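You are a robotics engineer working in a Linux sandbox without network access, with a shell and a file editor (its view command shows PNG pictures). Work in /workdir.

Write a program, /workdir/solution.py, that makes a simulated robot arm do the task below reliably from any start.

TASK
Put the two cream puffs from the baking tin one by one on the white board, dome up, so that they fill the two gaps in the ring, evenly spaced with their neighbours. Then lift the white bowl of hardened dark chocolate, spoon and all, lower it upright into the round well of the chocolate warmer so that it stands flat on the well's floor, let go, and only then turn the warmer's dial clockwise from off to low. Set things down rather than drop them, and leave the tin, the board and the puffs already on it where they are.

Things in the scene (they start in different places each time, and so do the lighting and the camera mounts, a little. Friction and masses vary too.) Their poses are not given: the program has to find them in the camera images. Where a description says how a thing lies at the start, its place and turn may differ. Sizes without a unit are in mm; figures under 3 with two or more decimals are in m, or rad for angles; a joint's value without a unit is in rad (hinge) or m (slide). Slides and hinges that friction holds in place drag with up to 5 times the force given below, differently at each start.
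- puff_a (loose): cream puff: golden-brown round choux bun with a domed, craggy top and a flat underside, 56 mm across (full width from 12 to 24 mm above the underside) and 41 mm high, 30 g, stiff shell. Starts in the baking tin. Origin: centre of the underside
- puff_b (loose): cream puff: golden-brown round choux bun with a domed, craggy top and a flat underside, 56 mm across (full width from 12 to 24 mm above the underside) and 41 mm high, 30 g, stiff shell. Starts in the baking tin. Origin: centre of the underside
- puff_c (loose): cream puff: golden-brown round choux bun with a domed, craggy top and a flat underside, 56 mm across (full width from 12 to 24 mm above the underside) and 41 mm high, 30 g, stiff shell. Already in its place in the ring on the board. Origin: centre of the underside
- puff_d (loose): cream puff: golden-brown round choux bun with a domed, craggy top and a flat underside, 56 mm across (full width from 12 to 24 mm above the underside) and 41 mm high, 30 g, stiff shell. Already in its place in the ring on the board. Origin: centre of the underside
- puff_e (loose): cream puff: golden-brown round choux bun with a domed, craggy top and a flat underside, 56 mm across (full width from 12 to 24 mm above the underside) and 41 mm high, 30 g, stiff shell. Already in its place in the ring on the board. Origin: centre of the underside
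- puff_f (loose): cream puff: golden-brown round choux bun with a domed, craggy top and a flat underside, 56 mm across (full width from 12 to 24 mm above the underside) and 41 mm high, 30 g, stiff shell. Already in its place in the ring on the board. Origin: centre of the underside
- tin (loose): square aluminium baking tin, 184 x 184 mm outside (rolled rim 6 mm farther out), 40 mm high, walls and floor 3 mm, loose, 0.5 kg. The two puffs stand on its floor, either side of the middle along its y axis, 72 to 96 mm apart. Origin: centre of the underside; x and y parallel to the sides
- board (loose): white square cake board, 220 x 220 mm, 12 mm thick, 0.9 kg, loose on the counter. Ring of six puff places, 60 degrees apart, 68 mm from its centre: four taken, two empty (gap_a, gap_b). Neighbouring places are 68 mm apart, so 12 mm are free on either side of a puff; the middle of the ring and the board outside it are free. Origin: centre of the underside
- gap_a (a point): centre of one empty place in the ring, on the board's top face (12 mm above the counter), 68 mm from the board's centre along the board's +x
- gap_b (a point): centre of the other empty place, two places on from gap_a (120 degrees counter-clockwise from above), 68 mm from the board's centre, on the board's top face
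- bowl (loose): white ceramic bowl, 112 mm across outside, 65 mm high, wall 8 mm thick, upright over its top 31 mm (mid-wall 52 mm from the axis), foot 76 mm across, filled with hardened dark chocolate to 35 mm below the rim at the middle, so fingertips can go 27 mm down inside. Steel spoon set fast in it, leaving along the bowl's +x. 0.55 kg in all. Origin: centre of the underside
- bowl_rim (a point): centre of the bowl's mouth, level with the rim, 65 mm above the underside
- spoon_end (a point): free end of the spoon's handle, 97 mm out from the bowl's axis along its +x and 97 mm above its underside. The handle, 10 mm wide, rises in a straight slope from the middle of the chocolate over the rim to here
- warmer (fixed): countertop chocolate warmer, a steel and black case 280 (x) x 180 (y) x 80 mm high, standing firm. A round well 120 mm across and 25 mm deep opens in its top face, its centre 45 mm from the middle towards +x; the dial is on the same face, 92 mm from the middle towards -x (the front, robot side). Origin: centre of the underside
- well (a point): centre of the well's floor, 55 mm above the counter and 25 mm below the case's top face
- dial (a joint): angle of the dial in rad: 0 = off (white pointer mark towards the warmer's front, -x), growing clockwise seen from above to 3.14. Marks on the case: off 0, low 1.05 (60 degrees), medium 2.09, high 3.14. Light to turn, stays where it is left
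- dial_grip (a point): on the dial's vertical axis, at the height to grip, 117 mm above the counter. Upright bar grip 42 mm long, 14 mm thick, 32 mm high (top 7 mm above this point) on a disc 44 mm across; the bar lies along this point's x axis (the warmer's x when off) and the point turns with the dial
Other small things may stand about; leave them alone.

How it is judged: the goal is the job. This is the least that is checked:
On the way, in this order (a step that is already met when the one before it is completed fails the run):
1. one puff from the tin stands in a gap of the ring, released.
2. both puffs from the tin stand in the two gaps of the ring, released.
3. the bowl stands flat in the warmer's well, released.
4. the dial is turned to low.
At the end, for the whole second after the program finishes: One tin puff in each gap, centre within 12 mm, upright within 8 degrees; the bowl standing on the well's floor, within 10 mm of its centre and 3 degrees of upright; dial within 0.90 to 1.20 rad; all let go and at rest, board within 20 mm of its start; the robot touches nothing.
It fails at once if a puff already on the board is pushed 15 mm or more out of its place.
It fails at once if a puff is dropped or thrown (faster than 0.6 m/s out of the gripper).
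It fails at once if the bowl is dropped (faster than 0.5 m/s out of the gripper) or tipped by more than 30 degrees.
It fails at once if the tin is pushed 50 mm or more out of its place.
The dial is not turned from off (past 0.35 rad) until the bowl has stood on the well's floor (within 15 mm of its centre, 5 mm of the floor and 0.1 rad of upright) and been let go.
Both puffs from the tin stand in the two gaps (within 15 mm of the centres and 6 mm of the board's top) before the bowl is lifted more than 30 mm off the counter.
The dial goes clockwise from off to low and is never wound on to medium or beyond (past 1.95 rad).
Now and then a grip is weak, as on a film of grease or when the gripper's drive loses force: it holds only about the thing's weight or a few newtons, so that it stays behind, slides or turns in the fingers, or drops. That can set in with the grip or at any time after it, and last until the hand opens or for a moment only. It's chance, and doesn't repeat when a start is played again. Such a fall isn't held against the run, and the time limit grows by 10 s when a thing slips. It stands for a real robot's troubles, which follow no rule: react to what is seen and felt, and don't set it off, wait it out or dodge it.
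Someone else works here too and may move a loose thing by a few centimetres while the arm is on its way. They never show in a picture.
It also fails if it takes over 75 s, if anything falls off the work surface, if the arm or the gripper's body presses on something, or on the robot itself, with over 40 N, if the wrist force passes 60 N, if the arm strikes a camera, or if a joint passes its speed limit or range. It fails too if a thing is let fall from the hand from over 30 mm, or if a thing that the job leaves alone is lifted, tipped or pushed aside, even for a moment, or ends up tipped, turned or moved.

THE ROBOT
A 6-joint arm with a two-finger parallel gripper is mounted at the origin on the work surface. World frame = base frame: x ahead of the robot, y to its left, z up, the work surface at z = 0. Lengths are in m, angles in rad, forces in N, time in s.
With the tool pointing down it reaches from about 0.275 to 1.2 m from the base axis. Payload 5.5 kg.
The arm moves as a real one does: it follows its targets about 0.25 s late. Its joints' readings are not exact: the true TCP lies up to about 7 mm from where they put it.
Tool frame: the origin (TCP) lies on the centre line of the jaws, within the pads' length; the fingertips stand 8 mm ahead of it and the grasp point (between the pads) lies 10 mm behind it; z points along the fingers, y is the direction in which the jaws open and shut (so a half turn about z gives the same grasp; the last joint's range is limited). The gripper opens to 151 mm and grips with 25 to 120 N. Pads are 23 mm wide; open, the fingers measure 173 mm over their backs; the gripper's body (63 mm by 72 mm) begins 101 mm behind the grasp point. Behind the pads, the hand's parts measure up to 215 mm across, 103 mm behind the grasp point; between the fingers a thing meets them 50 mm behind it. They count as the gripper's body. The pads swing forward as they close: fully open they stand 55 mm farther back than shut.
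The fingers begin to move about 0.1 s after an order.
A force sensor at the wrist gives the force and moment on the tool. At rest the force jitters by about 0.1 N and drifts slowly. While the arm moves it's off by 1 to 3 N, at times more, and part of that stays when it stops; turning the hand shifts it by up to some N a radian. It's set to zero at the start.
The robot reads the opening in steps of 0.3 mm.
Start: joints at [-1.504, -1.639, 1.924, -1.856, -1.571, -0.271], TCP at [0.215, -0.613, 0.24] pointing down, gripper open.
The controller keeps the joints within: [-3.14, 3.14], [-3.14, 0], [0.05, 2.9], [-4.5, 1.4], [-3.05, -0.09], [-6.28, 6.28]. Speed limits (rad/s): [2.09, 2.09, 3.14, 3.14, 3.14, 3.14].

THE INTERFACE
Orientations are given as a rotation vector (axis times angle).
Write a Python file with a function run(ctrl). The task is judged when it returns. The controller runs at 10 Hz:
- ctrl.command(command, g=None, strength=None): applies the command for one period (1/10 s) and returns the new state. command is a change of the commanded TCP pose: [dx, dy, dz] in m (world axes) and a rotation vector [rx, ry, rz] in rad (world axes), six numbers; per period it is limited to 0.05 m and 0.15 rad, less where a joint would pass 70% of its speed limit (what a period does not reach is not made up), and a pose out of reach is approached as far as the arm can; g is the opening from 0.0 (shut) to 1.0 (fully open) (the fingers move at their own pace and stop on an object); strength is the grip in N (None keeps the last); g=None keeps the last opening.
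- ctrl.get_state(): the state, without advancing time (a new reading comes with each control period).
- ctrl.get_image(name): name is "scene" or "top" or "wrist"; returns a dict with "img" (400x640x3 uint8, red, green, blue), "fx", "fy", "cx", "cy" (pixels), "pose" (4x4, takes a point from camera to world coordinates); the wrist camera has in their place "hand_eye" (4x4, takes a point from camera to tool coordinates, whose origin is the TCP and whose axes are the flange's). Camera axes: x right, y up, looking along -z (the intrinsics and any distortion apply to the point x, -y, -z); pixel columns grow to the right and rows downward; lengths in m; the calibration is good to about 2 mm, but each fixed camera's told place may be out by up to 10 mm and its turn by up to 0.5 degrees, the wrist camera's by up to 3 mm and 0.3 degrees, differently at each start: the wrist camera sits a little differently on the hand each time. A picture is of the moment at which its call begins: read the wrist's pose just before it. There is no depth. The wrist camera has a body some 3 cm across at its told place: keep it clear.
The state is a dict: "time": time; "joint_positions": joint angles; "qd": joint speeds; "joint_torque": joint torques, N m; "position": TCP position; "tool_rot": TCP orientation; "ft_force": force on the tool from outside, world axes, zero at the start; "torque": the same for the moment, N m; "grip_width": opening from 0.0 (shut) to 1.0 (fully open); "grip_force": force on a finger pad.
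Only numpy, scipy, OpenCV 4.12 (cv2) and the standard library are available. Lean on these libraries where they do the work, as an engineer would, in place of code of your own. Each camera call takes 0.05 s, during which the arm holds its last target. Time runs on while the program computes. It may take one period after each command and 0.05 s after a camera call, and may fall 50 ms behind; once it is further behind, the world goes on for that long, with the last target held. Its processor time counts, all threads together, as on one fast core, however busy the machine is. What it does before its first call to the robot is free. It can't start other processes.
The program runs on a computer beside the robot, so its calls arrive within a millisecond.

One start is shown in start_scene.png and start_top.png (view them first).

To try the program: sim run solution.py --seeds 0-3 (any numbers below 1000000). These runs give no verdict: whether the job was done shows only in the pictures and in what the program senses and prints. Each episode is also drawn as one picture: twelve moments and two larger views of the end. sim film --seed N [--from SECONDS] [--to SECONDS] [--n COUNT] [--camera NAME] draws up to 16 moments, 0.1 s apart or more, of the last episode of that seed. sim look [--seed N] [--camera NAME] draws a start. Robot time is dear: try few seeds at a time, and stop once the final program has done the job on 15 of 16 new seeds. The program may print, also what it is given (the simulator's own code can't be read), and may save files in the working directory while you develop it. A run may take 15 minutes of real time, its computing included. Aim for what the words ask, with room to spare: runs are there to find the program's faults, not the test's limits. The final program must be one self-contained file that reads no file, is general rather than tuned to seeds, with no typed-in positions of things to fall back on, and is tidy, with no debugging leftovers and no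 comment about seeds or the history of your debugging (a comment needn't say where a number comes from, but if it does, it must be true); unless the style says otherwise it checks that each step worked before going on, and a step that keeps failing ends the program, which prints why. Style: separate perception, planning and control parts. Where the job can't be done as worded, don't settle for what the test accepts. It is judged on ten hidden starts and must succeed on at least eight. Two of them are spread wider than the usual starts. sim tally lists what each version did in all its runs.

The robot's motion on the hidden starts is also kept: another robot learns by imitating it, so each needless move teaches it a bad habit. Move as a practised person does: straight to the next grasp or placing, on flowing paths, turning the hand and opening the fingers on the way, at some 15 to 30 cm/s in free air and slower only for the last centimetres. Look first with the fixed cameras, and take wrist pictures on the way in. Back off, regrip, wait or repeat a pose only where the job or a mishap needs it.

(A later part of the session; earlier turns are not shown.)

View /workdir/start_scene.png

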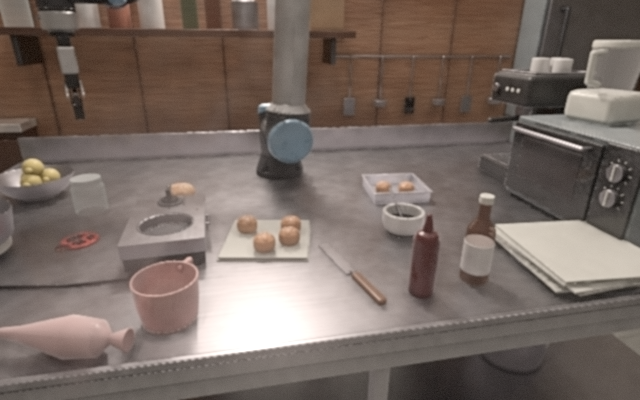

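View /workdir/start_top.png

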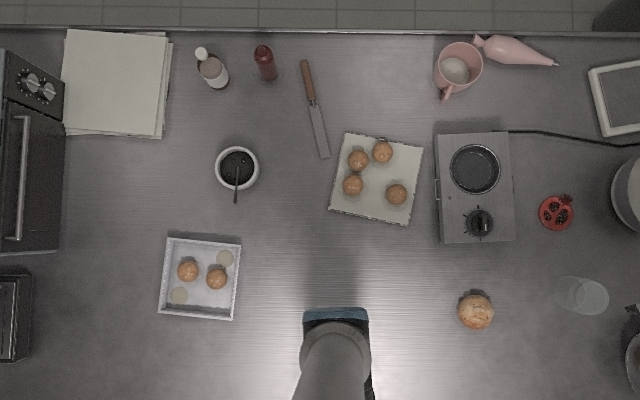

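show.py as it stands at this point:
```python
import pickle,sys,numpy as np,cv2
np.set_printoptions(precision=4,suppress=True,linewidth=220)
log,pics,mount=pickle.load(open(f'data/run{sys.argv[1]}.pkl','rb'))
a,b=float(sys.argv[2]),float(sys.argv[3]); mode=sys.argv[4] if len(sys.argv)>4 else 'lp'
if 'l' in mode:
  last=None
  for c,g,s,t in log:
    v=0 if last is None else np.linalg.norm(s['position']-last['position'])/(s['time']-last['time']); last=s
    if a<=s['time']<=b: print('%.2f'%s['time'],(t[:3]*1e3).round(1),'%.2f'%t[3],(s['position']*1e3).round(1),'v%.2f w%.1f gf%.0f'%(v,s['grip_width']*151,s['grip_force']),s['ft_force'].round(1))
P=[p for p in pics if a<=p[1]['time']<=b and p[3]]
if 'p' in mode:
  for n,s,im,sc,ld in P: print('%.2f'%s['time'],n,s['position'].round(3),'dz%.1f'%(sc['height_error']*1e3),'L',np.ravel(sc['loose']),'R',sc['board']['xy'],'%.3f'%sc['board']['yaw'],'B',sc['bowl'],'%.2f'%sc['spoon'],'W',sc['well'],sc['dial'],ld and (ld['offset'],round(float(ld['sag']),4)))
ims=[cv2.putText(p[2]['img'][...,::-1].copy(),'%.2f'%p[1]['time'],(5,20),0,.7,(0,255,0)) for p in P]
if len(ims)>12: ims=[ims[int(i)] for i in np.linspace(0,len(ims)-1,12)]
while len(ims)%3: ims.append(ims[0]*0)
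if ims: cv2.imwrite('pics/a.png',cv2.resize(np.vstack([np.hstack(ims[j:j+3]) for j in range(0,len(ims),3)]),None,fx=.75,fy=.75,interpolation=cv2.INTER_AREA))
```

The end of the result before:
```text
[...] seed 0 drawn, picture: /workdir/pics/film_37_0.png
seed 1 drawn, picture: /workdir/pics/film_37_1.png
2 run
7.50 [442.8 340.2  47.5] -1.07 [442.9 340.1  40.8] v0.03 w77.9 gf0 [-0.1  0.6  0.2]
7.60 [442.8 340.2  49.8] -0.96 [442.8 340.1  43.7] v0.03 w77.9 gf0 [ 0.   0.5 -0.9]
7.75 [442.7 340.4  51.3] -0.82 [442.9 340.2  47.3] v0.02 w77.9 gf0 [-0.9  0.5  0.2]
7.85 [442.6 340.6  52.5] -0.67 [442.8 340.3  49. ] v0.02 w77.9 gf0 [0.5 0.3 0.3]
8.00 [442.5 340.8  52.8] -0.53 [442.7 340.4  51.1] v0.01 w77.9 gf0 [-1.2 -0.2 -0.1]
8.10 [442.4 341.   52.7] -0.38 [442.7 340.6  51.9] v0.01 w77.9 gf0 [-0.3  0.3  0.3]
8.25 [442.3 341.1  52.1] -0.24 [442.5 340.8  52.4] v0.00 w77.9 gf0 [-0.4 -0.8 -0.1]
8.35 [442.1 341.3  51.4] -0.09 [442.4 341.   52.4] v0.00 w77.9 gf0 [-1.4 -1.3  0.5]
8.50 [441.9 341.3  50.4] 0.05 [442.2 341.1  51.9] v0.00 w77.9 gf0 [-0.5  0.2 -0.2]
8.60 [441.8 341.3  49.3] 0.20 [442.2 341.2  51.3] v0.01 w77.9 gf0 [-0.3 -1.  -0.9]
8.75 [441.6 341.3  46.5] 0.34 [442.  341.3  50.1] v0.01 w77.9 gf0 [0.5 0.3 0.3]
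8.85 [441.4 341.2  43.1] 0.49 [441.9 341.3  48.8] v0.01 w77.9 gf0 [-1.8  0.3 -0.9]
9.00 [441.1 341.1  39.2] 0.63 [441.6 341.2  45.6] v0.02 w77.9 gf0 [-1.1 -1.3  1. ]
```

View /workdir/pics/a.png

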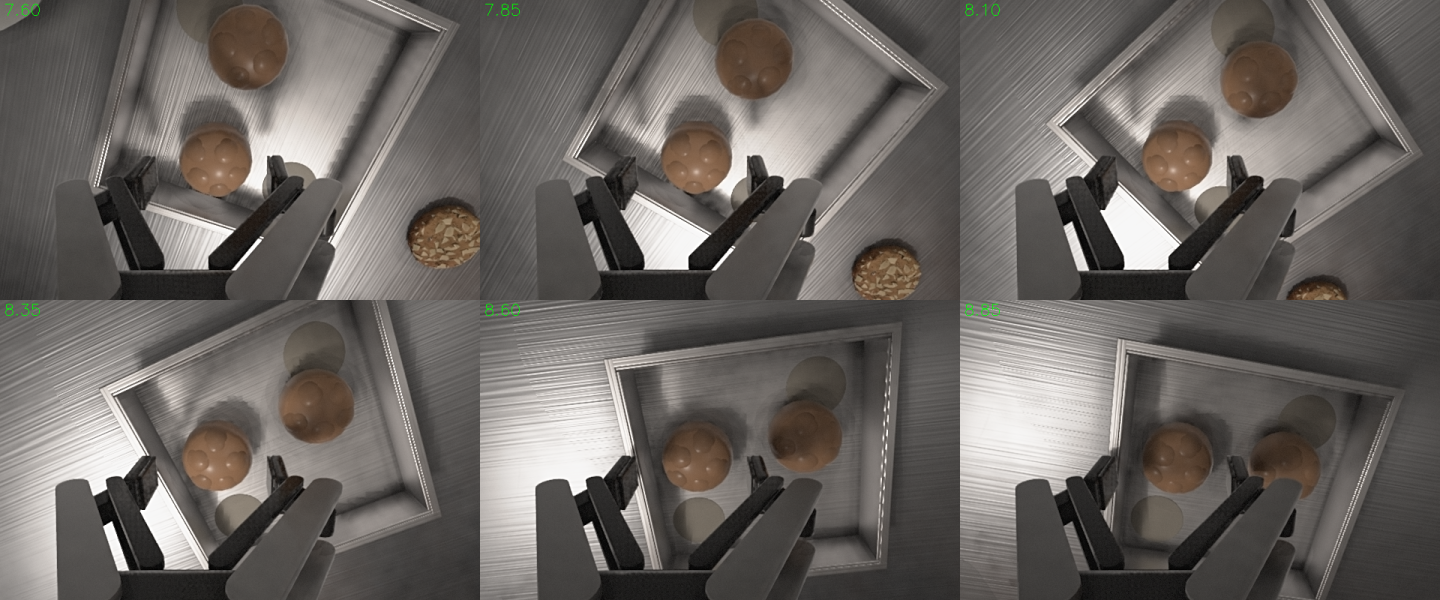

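```bash
cd /workdir; sed -i "s/'R',sc\['board'\]/'T',sc['tin']['xy'],'%.2f'%sc['tin']['yaw'],'R',sc['board']/" show.py; python3 show.py 0 3 9 p | cut -c1-140; python3 show.py 1 22.5 32 l;  python3 show.py 1 0 32 p
```

View /workdir/pics/film_37_1.png

```text
3.55 wrist [0.42  0.131 0.108] dz0.0 L [0.4514 0.255  0.4461 0.3431] T [0.4327 0.293 ] -1.56 R [ 0.5814 -0.085 ] -1.406 B [0.6397 0.2576] 5.
3.80 wrist [0.436 0.189 0.101] dz0.0 L [0.4498 0.2534 0.4461 0.3431] T [0.4327 0.293 ] -1.56 R [ 0.5814 -0.085 ] -1.406 B [0.6397 0.2576] 5.
4.05 wrist [0.447 0.237 0.08 ] dz0.0 L [0.4485 0.2547 0.4461 0.3431] T [0.4327 0.293 ] -1.56 R [ 0.5814 -0.085 ] -1.406 B [0.6397 0.2576] 5.
4.30 wrist [0.449 0.252 0.044] dz0.0 L [0.4476 0.2548 0.4419 0.3371] T [0.4347 0.291 ] -1.56 R [ 0.5814 -0.085 ] -1.406 B [0.6397 0.2576] 5.
5.55 wrist [0.448 0.255 0.015] dz0.0 L [0.4419 0.3371] T [0.4287 0.291 ] -1.56 R [ 0.5814 -0.085 ] -1.406 B [0.6397 0.2576] 5.62 W [ 0.6178 
6.20 wrist [0.449 0.262 0.073] dz0.0 L [0.4419 0.3371] T [0.4287 0.291 ] -1.56 R [ 0.5814 -0.085 ] -1.406 B [0.6397 0.2576] 5.62 W [ 0.6178 
6.45 wrist [0.446 0.296 0.096] dz0.0 L [0.441  0.3412] T [0.4287 0.291 ] -1.56 R [ 0.5814 -0.085 ] -1.406 B [0.6397 0.2576] 5.62 W [ 0.6178 
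6.70 wrist [0.444 0.331 0.076] dz0.0 L [0.4426 0.3418] T [0.4347 0.293 ] -1.56 R [ 0.5814 -0.085 ] -1.406 B [0.6397 0.2576] 5.62 W [ 0.6178 
6.95 wrist [0.443 0.34  0.039] dz0.0 L [0.4424 0.3426] T [0.4287 0.295 ] -1.56 R [ 0.5814 -0.085 ] -1.406 B [0.6397 0.2576] 5.62 W [ 0.6178 
7.60 wrist [0.443 0.34  0.044] dz0.0 L [0.4423 0.3423] T [0.3747 0.313 ] -1.46 R [ 0.5814 -0.085 ] -1.406 B [0.6397 0.2576] 5.62 W [ 0.6178 
7.85 wrist [0.443 0.34  0.049] dz0.0 L [0.4417 0.3426] T [0.4287 0.295 ] -1.56 R [ 0.5814 -0.085 ] -1.406 B [0.6397 0.2576] 5.62 W [ 0.6178 
8.10 wrist [0.443 0.341 0.052] dz0.0 L [0.4413 0.3421] T [0.4267 0.293 ] -1.56 R [ 0.5814 -0.085 ] -1.406 B [0.6397 0.2576] 5.62 W [ 0.6178 
8.35 wrist [0.442 0.341 0.052] dz0.0 L [0.4408 0.3418] T [0.4287 0.293 ] -1.56 R [ 0.5814 -0.085 ] -1.406 B [0.6397 0.2576] 5.62 W [ 0.6178 
8.60 wrist [0.442 0.341 0.051] dz0.0 L [0.4402 0.3414] T [0.4247 0.285 ] -1.56 R [ 0.5814 -0.085 ] -1.406 B [0.6397 0.2576] 5.62 W [ 0.6178 
8.85 wrist [0.442 0.341 0.049] dz0.0 L [0.4399 0.3408] T [0.4367 0.285 ] -1.56 R [ 0.5814 -0.085 ] -1.406 B [0.6397 0.2576] 5.62 W [ 0.6178 
22.52 [ 583.9 -328.   117.4] -3.17 [ 583.3 -301.6  149.6] v0.24 w110.1 gf64 [-0.6 -2.  -4.6]
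22.62 [ 584.1 -328.6  106.7] -3.17 [ 583.7 -314.4  137.9] v0.17 w110.1 gf64 [-0.8 -1.4 -5.6]
22.77 [ 584.  -328.6   96.8] -3.17 [ 583.6 -323.4  119.2] v0.14 w110.1 gf64 [ 0.5 -0.3 -5.9]
22.88 [ 584.  -328.5   92.8] -3.17 [ 583.7 -326.   109.5] v0.10 w110.1 gf64 [-0.1  0.4 -6.6]
22.98 [ 584.  -328.5   90.2] -3.17 [ 583.6 -327.1  101.7] v0.08 w110.1 gf64 [-0.   0.3 -6.4]
23.07 [ 584.  -328.5   88.4] -3.17 [ 583.5 -327.6   96.1] v0.06 w110.1 gf64 [-0.7  1.2 -7. ]
23.18 [ 584.  -328.5   87.1] -3.17 [ 583.5 -327.9   92.2] v0.04 w110.1 gf64 [ 0.2  0.3 -6.8]
23.27 [ 584.  -328.5   86.1] -3.17 [ 583.5 -328.    89.6] v0.03 w110.1 gf64 [-0.4  0.6 -6.5]
23.38 [ 584.  -328.5   85.1] -3.17 [ 583.5 -328.    87.7] v0.02 w110.1 gf64 [-0.5  0.1 -6.4]
23.48 [ 584.  -328.5   84.1] -3.17 [ 583.5 -328.1   86.2] v0.01 w110.1 gf64 [-0.1  0.3 -6.6]
23.57 [ 584.  -328.5   83.1] -3.17 [ 583.5 -328.1   85. ] v0.01 w110.1 gf64 [-0.5  0.6 -6.4]
23.68 [ 584.  -328.5   82.1] -3.17 [ 584.  -328.6   84.6] v0.01 w110.1 gf65 [-2.2  2.6  8.5]
23.77 [ 584.  -328.6   87.1] -3.17 [ 584.4 -329.    84.5] v0.01 w110.1 gf65 [-2.4  3.  12.7]
23.88 [ 584.  -328.6   84.6] -3.17 [ 584.2 -328.8   84.7] v0.00 w110.1 gf65 [ 0.3 -0.1 -2.1]
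23.98 [ 584.  -328.6   84.6] -3.17 [ 584.  -328.6   84.8] v0.00 w110.1 gf65 [ 0.5 -0.1 -2.2]
24.07 [ 584.  -328.6   84.6] -3.17 [ 583.9 -328.5   84.7] v0.00 w123.2 gf0 [-0.4  0.4  0.1]
24.23 [ 584.  -328.6   90.6] -3.17 [ 583.9 -328.5   84.8] v0.00 w124.0 gf0 [-0.5  0.5 -0.5]
24.32 [ 584.  -328.6  104.6] -3.17 [ 583.8 -328.5   86.9] v0.02 w124.0 gf0 [-0.1 -0.4 -0.9]
24.43 [ 584.  -328.6  126.6] -3.17 [ 583.8 -328.4   93.3] v0.06 w124.0 gf0 [ 0.1 -0.2 -1.6]
24.52 [ 584.  -328.6  153.9] -3.17 [ 583.9 -328.5  105.8] v0.12 w124.0 gf0 [ 0.7  0.4 -2.5]
24.62 [ 583.  -328.4  175.1] -3.17 [ 584.2 -328.8  124.1] v0.18 w124.0 gf0 [-1.   0.8 -2.1]
24.73 [ 572.9 -327.2  189.6] -3.17 [ 583.9 -329.1  145. ] v0.21 w109.8 gf0 [ 1.5  1.  -0.4]
24.82 [ 550.8 -324.4  198.9] -3.17 [ 580.1 -328.7  164.2] v0.20 w93.9 gf0 [ 0.8  0.8 -0.2]
24.93 [ 523.3 -321.   202.4] -3.16 [ 569.4 -327.5  179.8] v0.19 w77.7 gf0 [1.6 0.3 0.2]
25.07 [ 485.4 -322.   200.6] -3.16 [ 543.6 -324.7  194.4] v0.20 w53.6 gf0 [1.6 0.5 1.5]
25.18 [ 462.7 -323.3  192.1] -3.15 [ 521.2 -324.   198.3] v0.23 w40.2 gf0 [1.1 0.9 1.5]
25.32 [ 446.5 -324.8  167.7] -3.15 [ 487.4 -324.2  195.8] v0.23 w39.9 gf0 [-0.6  0.6  2.6]
25.43 [ 446.2 -326.2  146.5] -3.15 [ 470.4 -324.9  186.3] v0.20 w39.9 gf0 [-2.5  0.6  2.2]
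25.57 [ 446.7 -326.5  126. ] -3.15 [ 455.1 -325.8  164. ] v0.18 w39.9 gf0 [-1.6  0.7  0.9]
25.68 [ 446.9 -326.6  117.8] -3.15 [ 450.9 -326.4  148.9] v0.16 w39.9 gf0 [-0.1 -0.3 -0.8]
25.82 [ 447.3 -326.7  111.1] -3.15 [ 448.2 -326.5  130.2] v0.13 w39.9 gf0 [-0.2  0.6  0.1]
25.93 [ 447.5 -326.8  111.1] -3.15 [ 447.6 -326.6  121.9] v0.08 w39.9 gf0 [ 0.1  0.9 -0.2]
26.02 [ 447.6 -326.8  111.1] -3.15 [ 447.4 -326.6  116.6] v0.05 w39.9 gf0 [-0.   0.2 -0.3]
26.12 [ 447.6 -326.8  111.1] -3.15 [ 447.4 -326.7  113.8] v0.03 w39.9 gf0 [-0.5  0.3 -0.6]
26.23 [ 447.6 -326.8  111.1] -3.15 [ 447.5 -326.8  112.4] v0.01 w39.9 gf0 [-0.2  0.5 -0.3]
26.32 [ 447.6 -326.8  111.1] -3.15 [ 447.5 -326.8  111.7] v0.01 w25.7 gf0 [-0.1  0.5 -0.2]
26.43 [ 447.6 -326.8  111.1] -3.15 [ 447.7 -326.4  111.5] v0.00 w13.1 gf24 [-6.2 13.4 17.5]
26.52 [ 447.6 -326.8  111.1] -3.15 [ 447.7 -326.4  111.6] v0.00 w13.1 gf24 [-5.2 12.6 17.1]
26.62 [ 447.5 -326.7  111.1] -3.17 [ 447.7 -326.4  111.6] v0.00 w13.1 gf24 [-5.5 12.8 17.8]
26.73 [ 447.4 -326.5  111.1] -3.21 [ 447.7 -326.4  111.6] v0.00 w13.1 gf24 [-5.4 12.  17.4]
26.82 [ 447.3 -326.3  111.1] -3.27 [ 447.7 -326.3  111.6] v0.00 w13.1 gf24 [-5.  10.5 16.1]
26.93 [ 447.3 -326.1  111.1] -3.36 [ 447.6 -326.3  111.6] v0.00 w13.1 gf24 [-3.1  8.8 14.4]
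27.02 [ 447.2 -326.   111.1] -3.46 [ 447.6 -326.3  111.6] v0.00 w12.9 gf24 [-2.2  6.8 11.5]
27.12 [ 447.2 -325.9  111.1] -3.56 [ 447.6 -326.4  111.6] v0.00 w12.9 gf24 [-1.8  2.9  9.5]
27.23 [ 447.2 -325.9  111.1] -3.68 [ 447.5 -326.4  111.7] v0.00 w12.9 gf24 [-1.2  1.4  6.3]
27.32 [ 447.2 -325.9  111.1] -3.79 [ 447.5 -326.5  111.7] v0.00 w12.9 gf24 [-0.9 -1.4  5.5]
27.43 [ 447.2 -325.9  111.1] -3.89 [ 447.4 -326.6  111.7] v0.00 w12.9 gf24 [-1.2 -2.5  4.2]
27.52 [ 447.2 -325.9  111.1] -3.99 [ 447.3 -326.7  111.7] v0.00 w12.9 gf24 [-2.  -4.6  3.8]
27.62 [ 447.2 -326.   111.1] -4.08 [ 447.3 -326.8  111.7] v0.00 w12.9 gf25 [-2.3 -4.9  3.2]
27.73 [ 447.1 -326.1  111.1] -4.14 [ 447.2 -326.9  111.7] v0.00 w12.9 gf25 [-3.7 -5.4  2.8]
27.82 [ 447.1 -326.1  111.1] -4.18 [ 447.1 -327.   111.7] v0.00 w12.9 gf25 [-5.7 -6.   3.9]
27.93 [ 447.  -326.2  111.1] -4.20 [ 447.  -327.1  111.7] v0.00 w12.9 gf25 [-6.2 -6.1  3.8]
28.02 [ 446.9 -326.3  111.1] -4.20 [ 446.9 -327.1  111.7] v0.00 w12.9 gf25 [-5.6 -5.3  4.1]
28.12 [ 446.9 -326.4  111.1] -4.20 [ 446.9 -327.2  111.7] v0.00 w12.9 gf25 [-5.1 -5.   4.6]
28.23 [ 446.8 -326.5  111.1] -4.20 [ 446.8 -327.2  111.7] v0.00 w12.9 gf25 [-4.7 -4.4  4.5]
28.32 [ 446.8 -326.5  111.1] -4.20 [ 446.8 -327.2  111.7] v0.00 w12.9 gf25 [-4.3 -4.2  4.6]
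28.43 [ 446.8 -326.5  111.1] -4.20 [ 446.8 -326.5  111.2] v0.01 w27.1 gf0 [-0.1  0.2  0. ]
28.52 [ 446.8 -326.5  111.1] -4.20 [ 446.8 -326.5  111.2] v0.00 w39.7 gf0 [0.  0.3 0.2]
28.62 [ 446.8 -326.5  117.2] -4.20 [ 446.8 -326.4  111.3] v0.00 w39.9 gf0 [-0.2  0.2 -0.6]
28.73 [ 446.8 -326.5  130. ] -4.20 [ 446.7 -326.4  113.4] v0.02 w39.9 gf0 [-0.7  0.7 -0.8]
28.82 [ 446.8 -326.5  137.3] -4.20 [ 446.7 -326.4  119.1] v0.06 w39.9 gf0 [-0.3  1.2 -0.6]
28.93 [ 446.8 -326.5  129. ] -4.20 [ 446.9 -326.6  126.1] v0.07 w39.9 gf0 [-0.7  0.8  1.1]
29.02 [ 446.8 -326.5  116. ] -4.20 [ 447.1 -326.9  128.7] v0.03 w39.9 gf0 [0.1 1.  1.3]
29.12 [ 446.8 -326.5  113.2] -4.20 [ 447.  -326.8  125.2] v0.03 w39.9 gf0 [ 0.1  1.3 -0.2]
29.23 [ 446.8 -326.5  124. ] -4.20 [ 446.8 -326.5  120.5] v0.05 w39.9 gf0 [-1.1  1.2 -1.5]
29.32 [ 446.8 -326.5  141.6] -4.20 [ 446.6 -326.2  120.6] v0.00 w39.9 gf0 [-1.2  0.  -1.5]
29.43 [ 446.8 -326.5  155.6] -4.20 [ 446.7 -326.3  127.6] v0.07 w39.9 gf0 [-0.5  1.3 -0.6]
29.52 [ 446.8 -326.5  165. ] -4.20 [ 446.9 -326.6  138.4] v0.11 w39.9 gf0 [-0.4  0.8 -1. ]
29.62 [ 446.8 -326.5  171.2] -4.20 [ 447.  -326.8  149.6] v0.11 w39.9 gf0 [0.5 0.4 0.3]
29.73 [ 446.8 -326.5  174. ] -4.20 [ 447.  -326.8  159. ] v0.09 w39.9 gf0 [-0.3  1.3  0.4]
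29.82 [ 446.8 -326.5  174. ] -4.20 [ 447.  -326.8  165.9] v0.07 w39.9 gf0 [-0.4  0.7  0.4]
29.93 [ 446.8 -326.5  174. ] -4.20 [ 447.  -326.7  170. ] v0.04 w39.9 gf0 [-0.   0.5  0.5]
30.02 [ 446.8 -326.5  174. ] -4.20 [ 446.9 -326.6  172.1] v0.02 w39.9 gf0 [-0.2  0.5  0.2]
3.38 wrist [0.395 0.08  0.109] dz0.0 L [0.426  0.2104 0.4753 0.2871] T [0.4566 0.2447] -1.88 R [ 0.4981 -0.0588] 2.653 B [0.6324 0.2059] 0.42 W [ 0.5722 -0.3115] [ 0.4366 -0.3103] None
3.62 wrist [0.412 0.135 0.102] dz0.0 L [0.44   0.1977 0.4753 0.2871] T [0.4566 0.2447] -1.88 R [ 0.4981 -0.0588] 2.653 B [0.6324 0.2059] 0.42 W [ 0.5722 -0.3115] [ 0.4366 -0.3103] None
3.88 wrist [0.432 0.18  0.088] dz0.0 L [0.4401 0.2003 0.4753 0.2871] T [0.5146 0.1967] -1.83 R [ 0.4981 -0.0588] 2.653 B [0.6324 0.2059] 0.42 W [ 0.5722 -0.3115] [ 0.4366 -0.3103] None
4.12 wrist [0.439 0.197 0.058] dz0.0 L [0.4402 0.201  0.4753 0.2871] T [0.5186 0.1967] -1.93 R [ 0.4981 -0.0588] 2.653 B [0.6324 0.2059] 0.42 W [ 0.5722 -0.3115] [ 0.4366 -0.3103] None
4.78 wrist [0.439 0.197 0.058] dz0.0 L [0.4406 0.2009 0.4855 0.2706] T [0.4766 0.2207] -1.88 R [ 0.4981 -0.0588] 2.653 B [0.6324 0.2059] 0.42 W [ 0.5722 -0.3115] [ 0.4366 -0.3103] None
5.03 wrist [0.44  0.199 0.059] dz0.0 L [0.4409 0.2005 0.4855 0.2706] T [0.4766 0.2227] -1.88 R [ 0.4981 -0.0588] 2.653 B [0.6324 0.2059] 0.42 W [ 0.5722 -0.3115] [ 0.4366 -0.3103] None
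5.28 wrist [0.441 0.2   0.058] dz0.0 L [0.4411 0.2    0.4855 0.2706] T [0.4666 0.2267] -1.88 R [ 0.4981 -0.0588] 2.653 B [0.6324 0.2059] 0.42 W [ 0.5722 -0.3115] [ 0.4366 -0.3103] None
5.53 wrist [0.441 0.2   0.047] dz0.0 L [0.4412 0.1992 0.4855 0.2706] T [0.4666 0.2267] -1.88 R [ 0.4981 -0.0588] 2.653 B [0.6324 0.2059] 0.42 W [ 0.5722 -0.3115] [ 0.4366 -0.3103] None
7.38 wrist [0.442 0.116 0.122] dz0.0 L [0.4855 0.2706] T [0.4666 0.2267] -1.88 R [ 0.4981 -0.0588] 2.653 B [0.6324 0.2059] 0.42 W [ 0.5722 -0.3115] [ 0.4366 -0.3103] (array([0.0005, 0.    ]), 0.0)
7.62 wrist [0.444 0.051 0.124] dz0.0 L [0.4855 0.2706] T [0.4666 0.2267] -1.88 R [ 0.5116 -0.0727] 2.653 B [0.6324 0.2059] 0.42 W [ 0.5722 -0.3115] [ 0.4366 -0.3103] (array([0., 0.]), 0.0)
7.88 wrist [ 0.449 -0.012  0.108] dz-1.2 L [0.4855 0.2706] T [0.4666 0.2267] -1.88 R [ 0.5098 -0.0725] 2.648 B [0.6324 0.2059] 0.42 W [ 0.5722 -0.3115] [ 0.4366 -0.3103] (array([-0.0002,  0.    ]), 0.0)
8.12 wrist [ 0.45  -0.036  0.073] dz-2.6 L [0.4855 0.2706] T [0.4666 0.2267] -1.88 R [ 0.509  -0.0723] 2.668 B [0.6324 0.2059] 0.42 W [ 0.5722 -0.3115] [ 0.4366 -0.3103] (array([0.0003, 0.    ]), 0.0)
9.57 wrist [ 0.451 -0.039  0.025] dz-2.6 L [0.4855 0.2706] T [0.4666 0.2267] -1.88 R [ 0.51   -0.0723] 2.668 B [0.6324 0.2059] 0.42 W [ 0.5722 -0.3115] [ 0.4366 -0.3103] None
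11.03 wrist [0.475 0.16  0.108] dz-2.6 L [0.4855 0.2706] T [0.4666 0.2267] -1.88 R [ 0.51   -0.0723] 2.668 B [0.6324 0.2059] 0.42 W [ 0.5722 -0.3115] [ 0.4366 -0.3103] None
11.28 wrist [0.482 0.223 0.101] dz-2.6 L [0.4855 0.2706] T [0.4666 0.2247] -1.88 R [ 0.51   -0.0723] 2.668 B [0.6324 0.2059] 0.42 W [ 0.5722 -0.3115] [ 0.4366 -0.3103] None
11.53 wrist [0.486 0.261 0.084] dz-2.6 L [0.4883 0.2759] T [0.4666 0.2247] -1.88 R [ 0.51   -0.0723] 2.668 B [0.6324 0.2059] 0.42 W [ 0.5722 -0.3115] [ 0.4366 -0.3103] None
11.78 wrist [0.488 0.273 0.056] dz-2.6 L [0.4894 0.2756] T [0.4786 0.2447] -1.98 R [ 0.51   -0.0723] 2.668 B [0.6324 0.2059] 0.42 W [ 0.5722 -0.3115] [ 0.4366 -0.3103] None
14.43 wrist [ 0.509 -0.03   0.126] dz-2.6 L [] T [0.4846 0.2627] -1.93 R [ 0.51   -0.0723] 2.668 B [0.6324 0.2059] 0.42 W [ 0.5722 -0.3115] [ 0.4366 -0.3103] (array([0.0002, 0.    ]), 0.0)
14.68 wrist [ 0.513 -0.093  0.119] dz-2.6 L [] T [0.4846 0.2627] -1.93 R [ 0.5104 -0.0725] 2.668 B [0.6324 0.2059] 0.42 W [ 0.5722 -0.3115] [ 0.4366 -0.3103] (array([0.0003, 0.    ]), 0.0)
14.93 wrist [ 0.514 -0.131  0.092] dz-2.6 L [] T [0.4846 0.2627] -1.93 R [ 0.5103 -0.0726] 2.668 B [0.6324 0.2059] 0.42 W [ 0.5722 -0.3115] [ 0.4366 -0.3103] (array([-0.001,  0.   ]), 0.0)
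15.18 wrist [ 0.514 -0.139  0.058] dz-2.6 L [] T [0.4846 0.2627] -1.93 R [ 0.51   -0.0728] 2.668 B [0.6324 0.2059] 0.42 W [ 0.5722 -0.3115] [ 0.4366 -0.3103] (array([0.001, 0.   ]), 0.0)
16.52 wrist [ 0.513 -0.142  0.027] dz-3.4 L [] T [0.4846 0.2627] -1.93 R [ 0.5098 -0.0738] 2.650 B [0.6324 0.2059] 0.42 W [ 0.5722 -0.3115] [ 0.4366 -0.3103] None
18.18 wrist [0.589 0.073 0.162] dz-3.4 L [] T [0.4846 0.2627] -1.93 R [ 0.4523 -0.1084] 2.650 B [0.6324 0.2059] 0.42 W [ 0.5722 -0.3115] [ 0.4366 -0.3103] None
18.43 wrist [0.613 0.134 0.16 ] dz-3.4 L [] T [0.4846 0.2627] -1.93 R [ 0.4523 -0.1084] 2.650 B [0.6473 0.1935] 0.42 W [ 0.5722 -0.3115] [ 0.4366 -0.3103] None
18.68 wrist [0.638 0.178 0.141] dz-2.0 L [] T [0.4846 0.2627] -1.93 R [ 0.4523 -0.1084] 2.650 B [0.6471 0.1934] 0.42 W [ 0.5722 -0.3115] [ 0.4366 -0.3103] None
18.93 wrist [0.646 0.191 0.096] dz-1.4 L [] T [0.4846 0.2627] -1.93 R [ 0.4523 -0.1084] 2.650 B [0.647  0.1935] 0.38 W [ 0.5722 -0.3115] [ 0.4366 -0.3103] None
19.18 wrist [0.647 0.193 0.054] dz-1.2 L [] T [0.4846 0.2627] -1.93 R [ 0.4523 -0.1084] 2.650 B [0.6468 0.1936] 0.42 W [ 0.5722 -0.3115] [ 0.4366 -0.3103] None
22.12 wrist [ 0.59  -0.202  0.168] dz-1.5 L [] T [0.4846 0.2627] -1.93 R [ 0.4523 -0.1084] 2.650 B [0.647  0.1937] 0.42 W [ 0.5722 -0.3115] [ 0.4366 -0.3103] (array([0.0007, 0.    ]), 0.0)
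22.38 wrist [ 0.583 -0.268  0.161] dz-1.5 L [] T [0.4846 0.2627] -1.93 R [ 0.4523 -0.1084] 2.650 B [0.647  0.1937] 0.42 W [ 0.5854 -0.3293] [ 0.4366 -0.3103] (array([-0.0001, -0.0001]), 0.0009)
22.62 wrist [ 0.584 -0.314  0.138] dz-1.5 L [] T [0.4846 0.2627] -1.93 R [ 0.4523 -0.1084] 2.650 B [0.647  0.1937] 0.42 W [ 0.5844 -0.3291] [ 0.4366 -0.3103] (array([-0.0001,  0.0001]), 0.0016)
24.07 wrist [ 0.584 -0.329  0.085] dz-1.5 L [] T [0.4846 0.2627] -1.93 R [ 0.4523 -0.1084] 2.650 B [ 0.5841 -0.3286] 0.42 W [ 0.5841 -0.3286] [ 0.4366 -0.3103] None
24.93 wrist [ 0.569 -0.328  0.18 ] dz-1.5 L [] T [0.4846 0.2627] -1.93 R [ 0.4523 -0.1084] 2.650 B [ 0.5841 -0.3286] 0.42 W [ 0.5841 -0.3286] [ 0.4366 -0.3103] None
25.18 wrist [ 0.521 -0.324  0.198] dz-1.5 L [] T [0.4846 0.2627] -1.93 R [ 0.4523 -0.1084] 2.650 B [ 0.5841 -0.3286] 0.42 W [ 0.5841 -0.3286] [ 0.4463 -0.3265] None
25.43 wrist [ 0.47  -0.325  0.186] dz-1.5 L [] T [0.4846 0.2627] -1.93 R [ 0.4523 -0.1084] 2.650 B [ 0.5841 -0.3286] 0.42 W [ 0.5841 -0.3286] [ 0.4465 -0.3266] None
25.68 wrist [ 0.451 -0.326  0.149] dz-1.5 L [] T [0.4846 0.2627] -1.93 R [ 0.4523 -0.1084] 2.650 B [ 0.5841 -0.3286] 0.42 W [ 0.5841 -0.3286] [ 0.447  -0.3267] None
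30.02 wrist [ 0.447 -0.327  0.172] dz-1.5 L [] T [0.4846 0.2627] -1.93 R [ 0.4523 -0.1084] 2.650 B [ 0.5841 -0.3286] 0.42 W [ 0.5841 -0.3286] [ 0.4476 -0.3269] None
30.07 scene [ 0.447 -0.327  0.173] dz-1.5 L [] T [0.4846 0.2627] -1.93 R [ 0.4523 -0.1084] 2.650 B [ 0.5841 -0.3286] 0.42 W [ 0.5841 -0.3286] [ 0.4461 -0.3279] None
30.12 top [ 0.447 -0.327  0.173] dz-1.5 L [] T [0.4846 0.2627] -1.93 R [ 0.4523 -0.1084] 2.650 B [ 0.5841 -0.3286] 0.42 W [ 0.5841 -0.3286] [ 0.4461 -0.3279] None
30.18 wrist [ 0.447 -0.327  0.173] dz-1.5 L [] T [0.4846 0.2627] -1.93 R [ 0.4523 -0.1084] 2.650 B [ 0.5841 -0.3286] 0.42 W [ 0.5841 -0.3286] [ 0.4461 -0.3279] None
```

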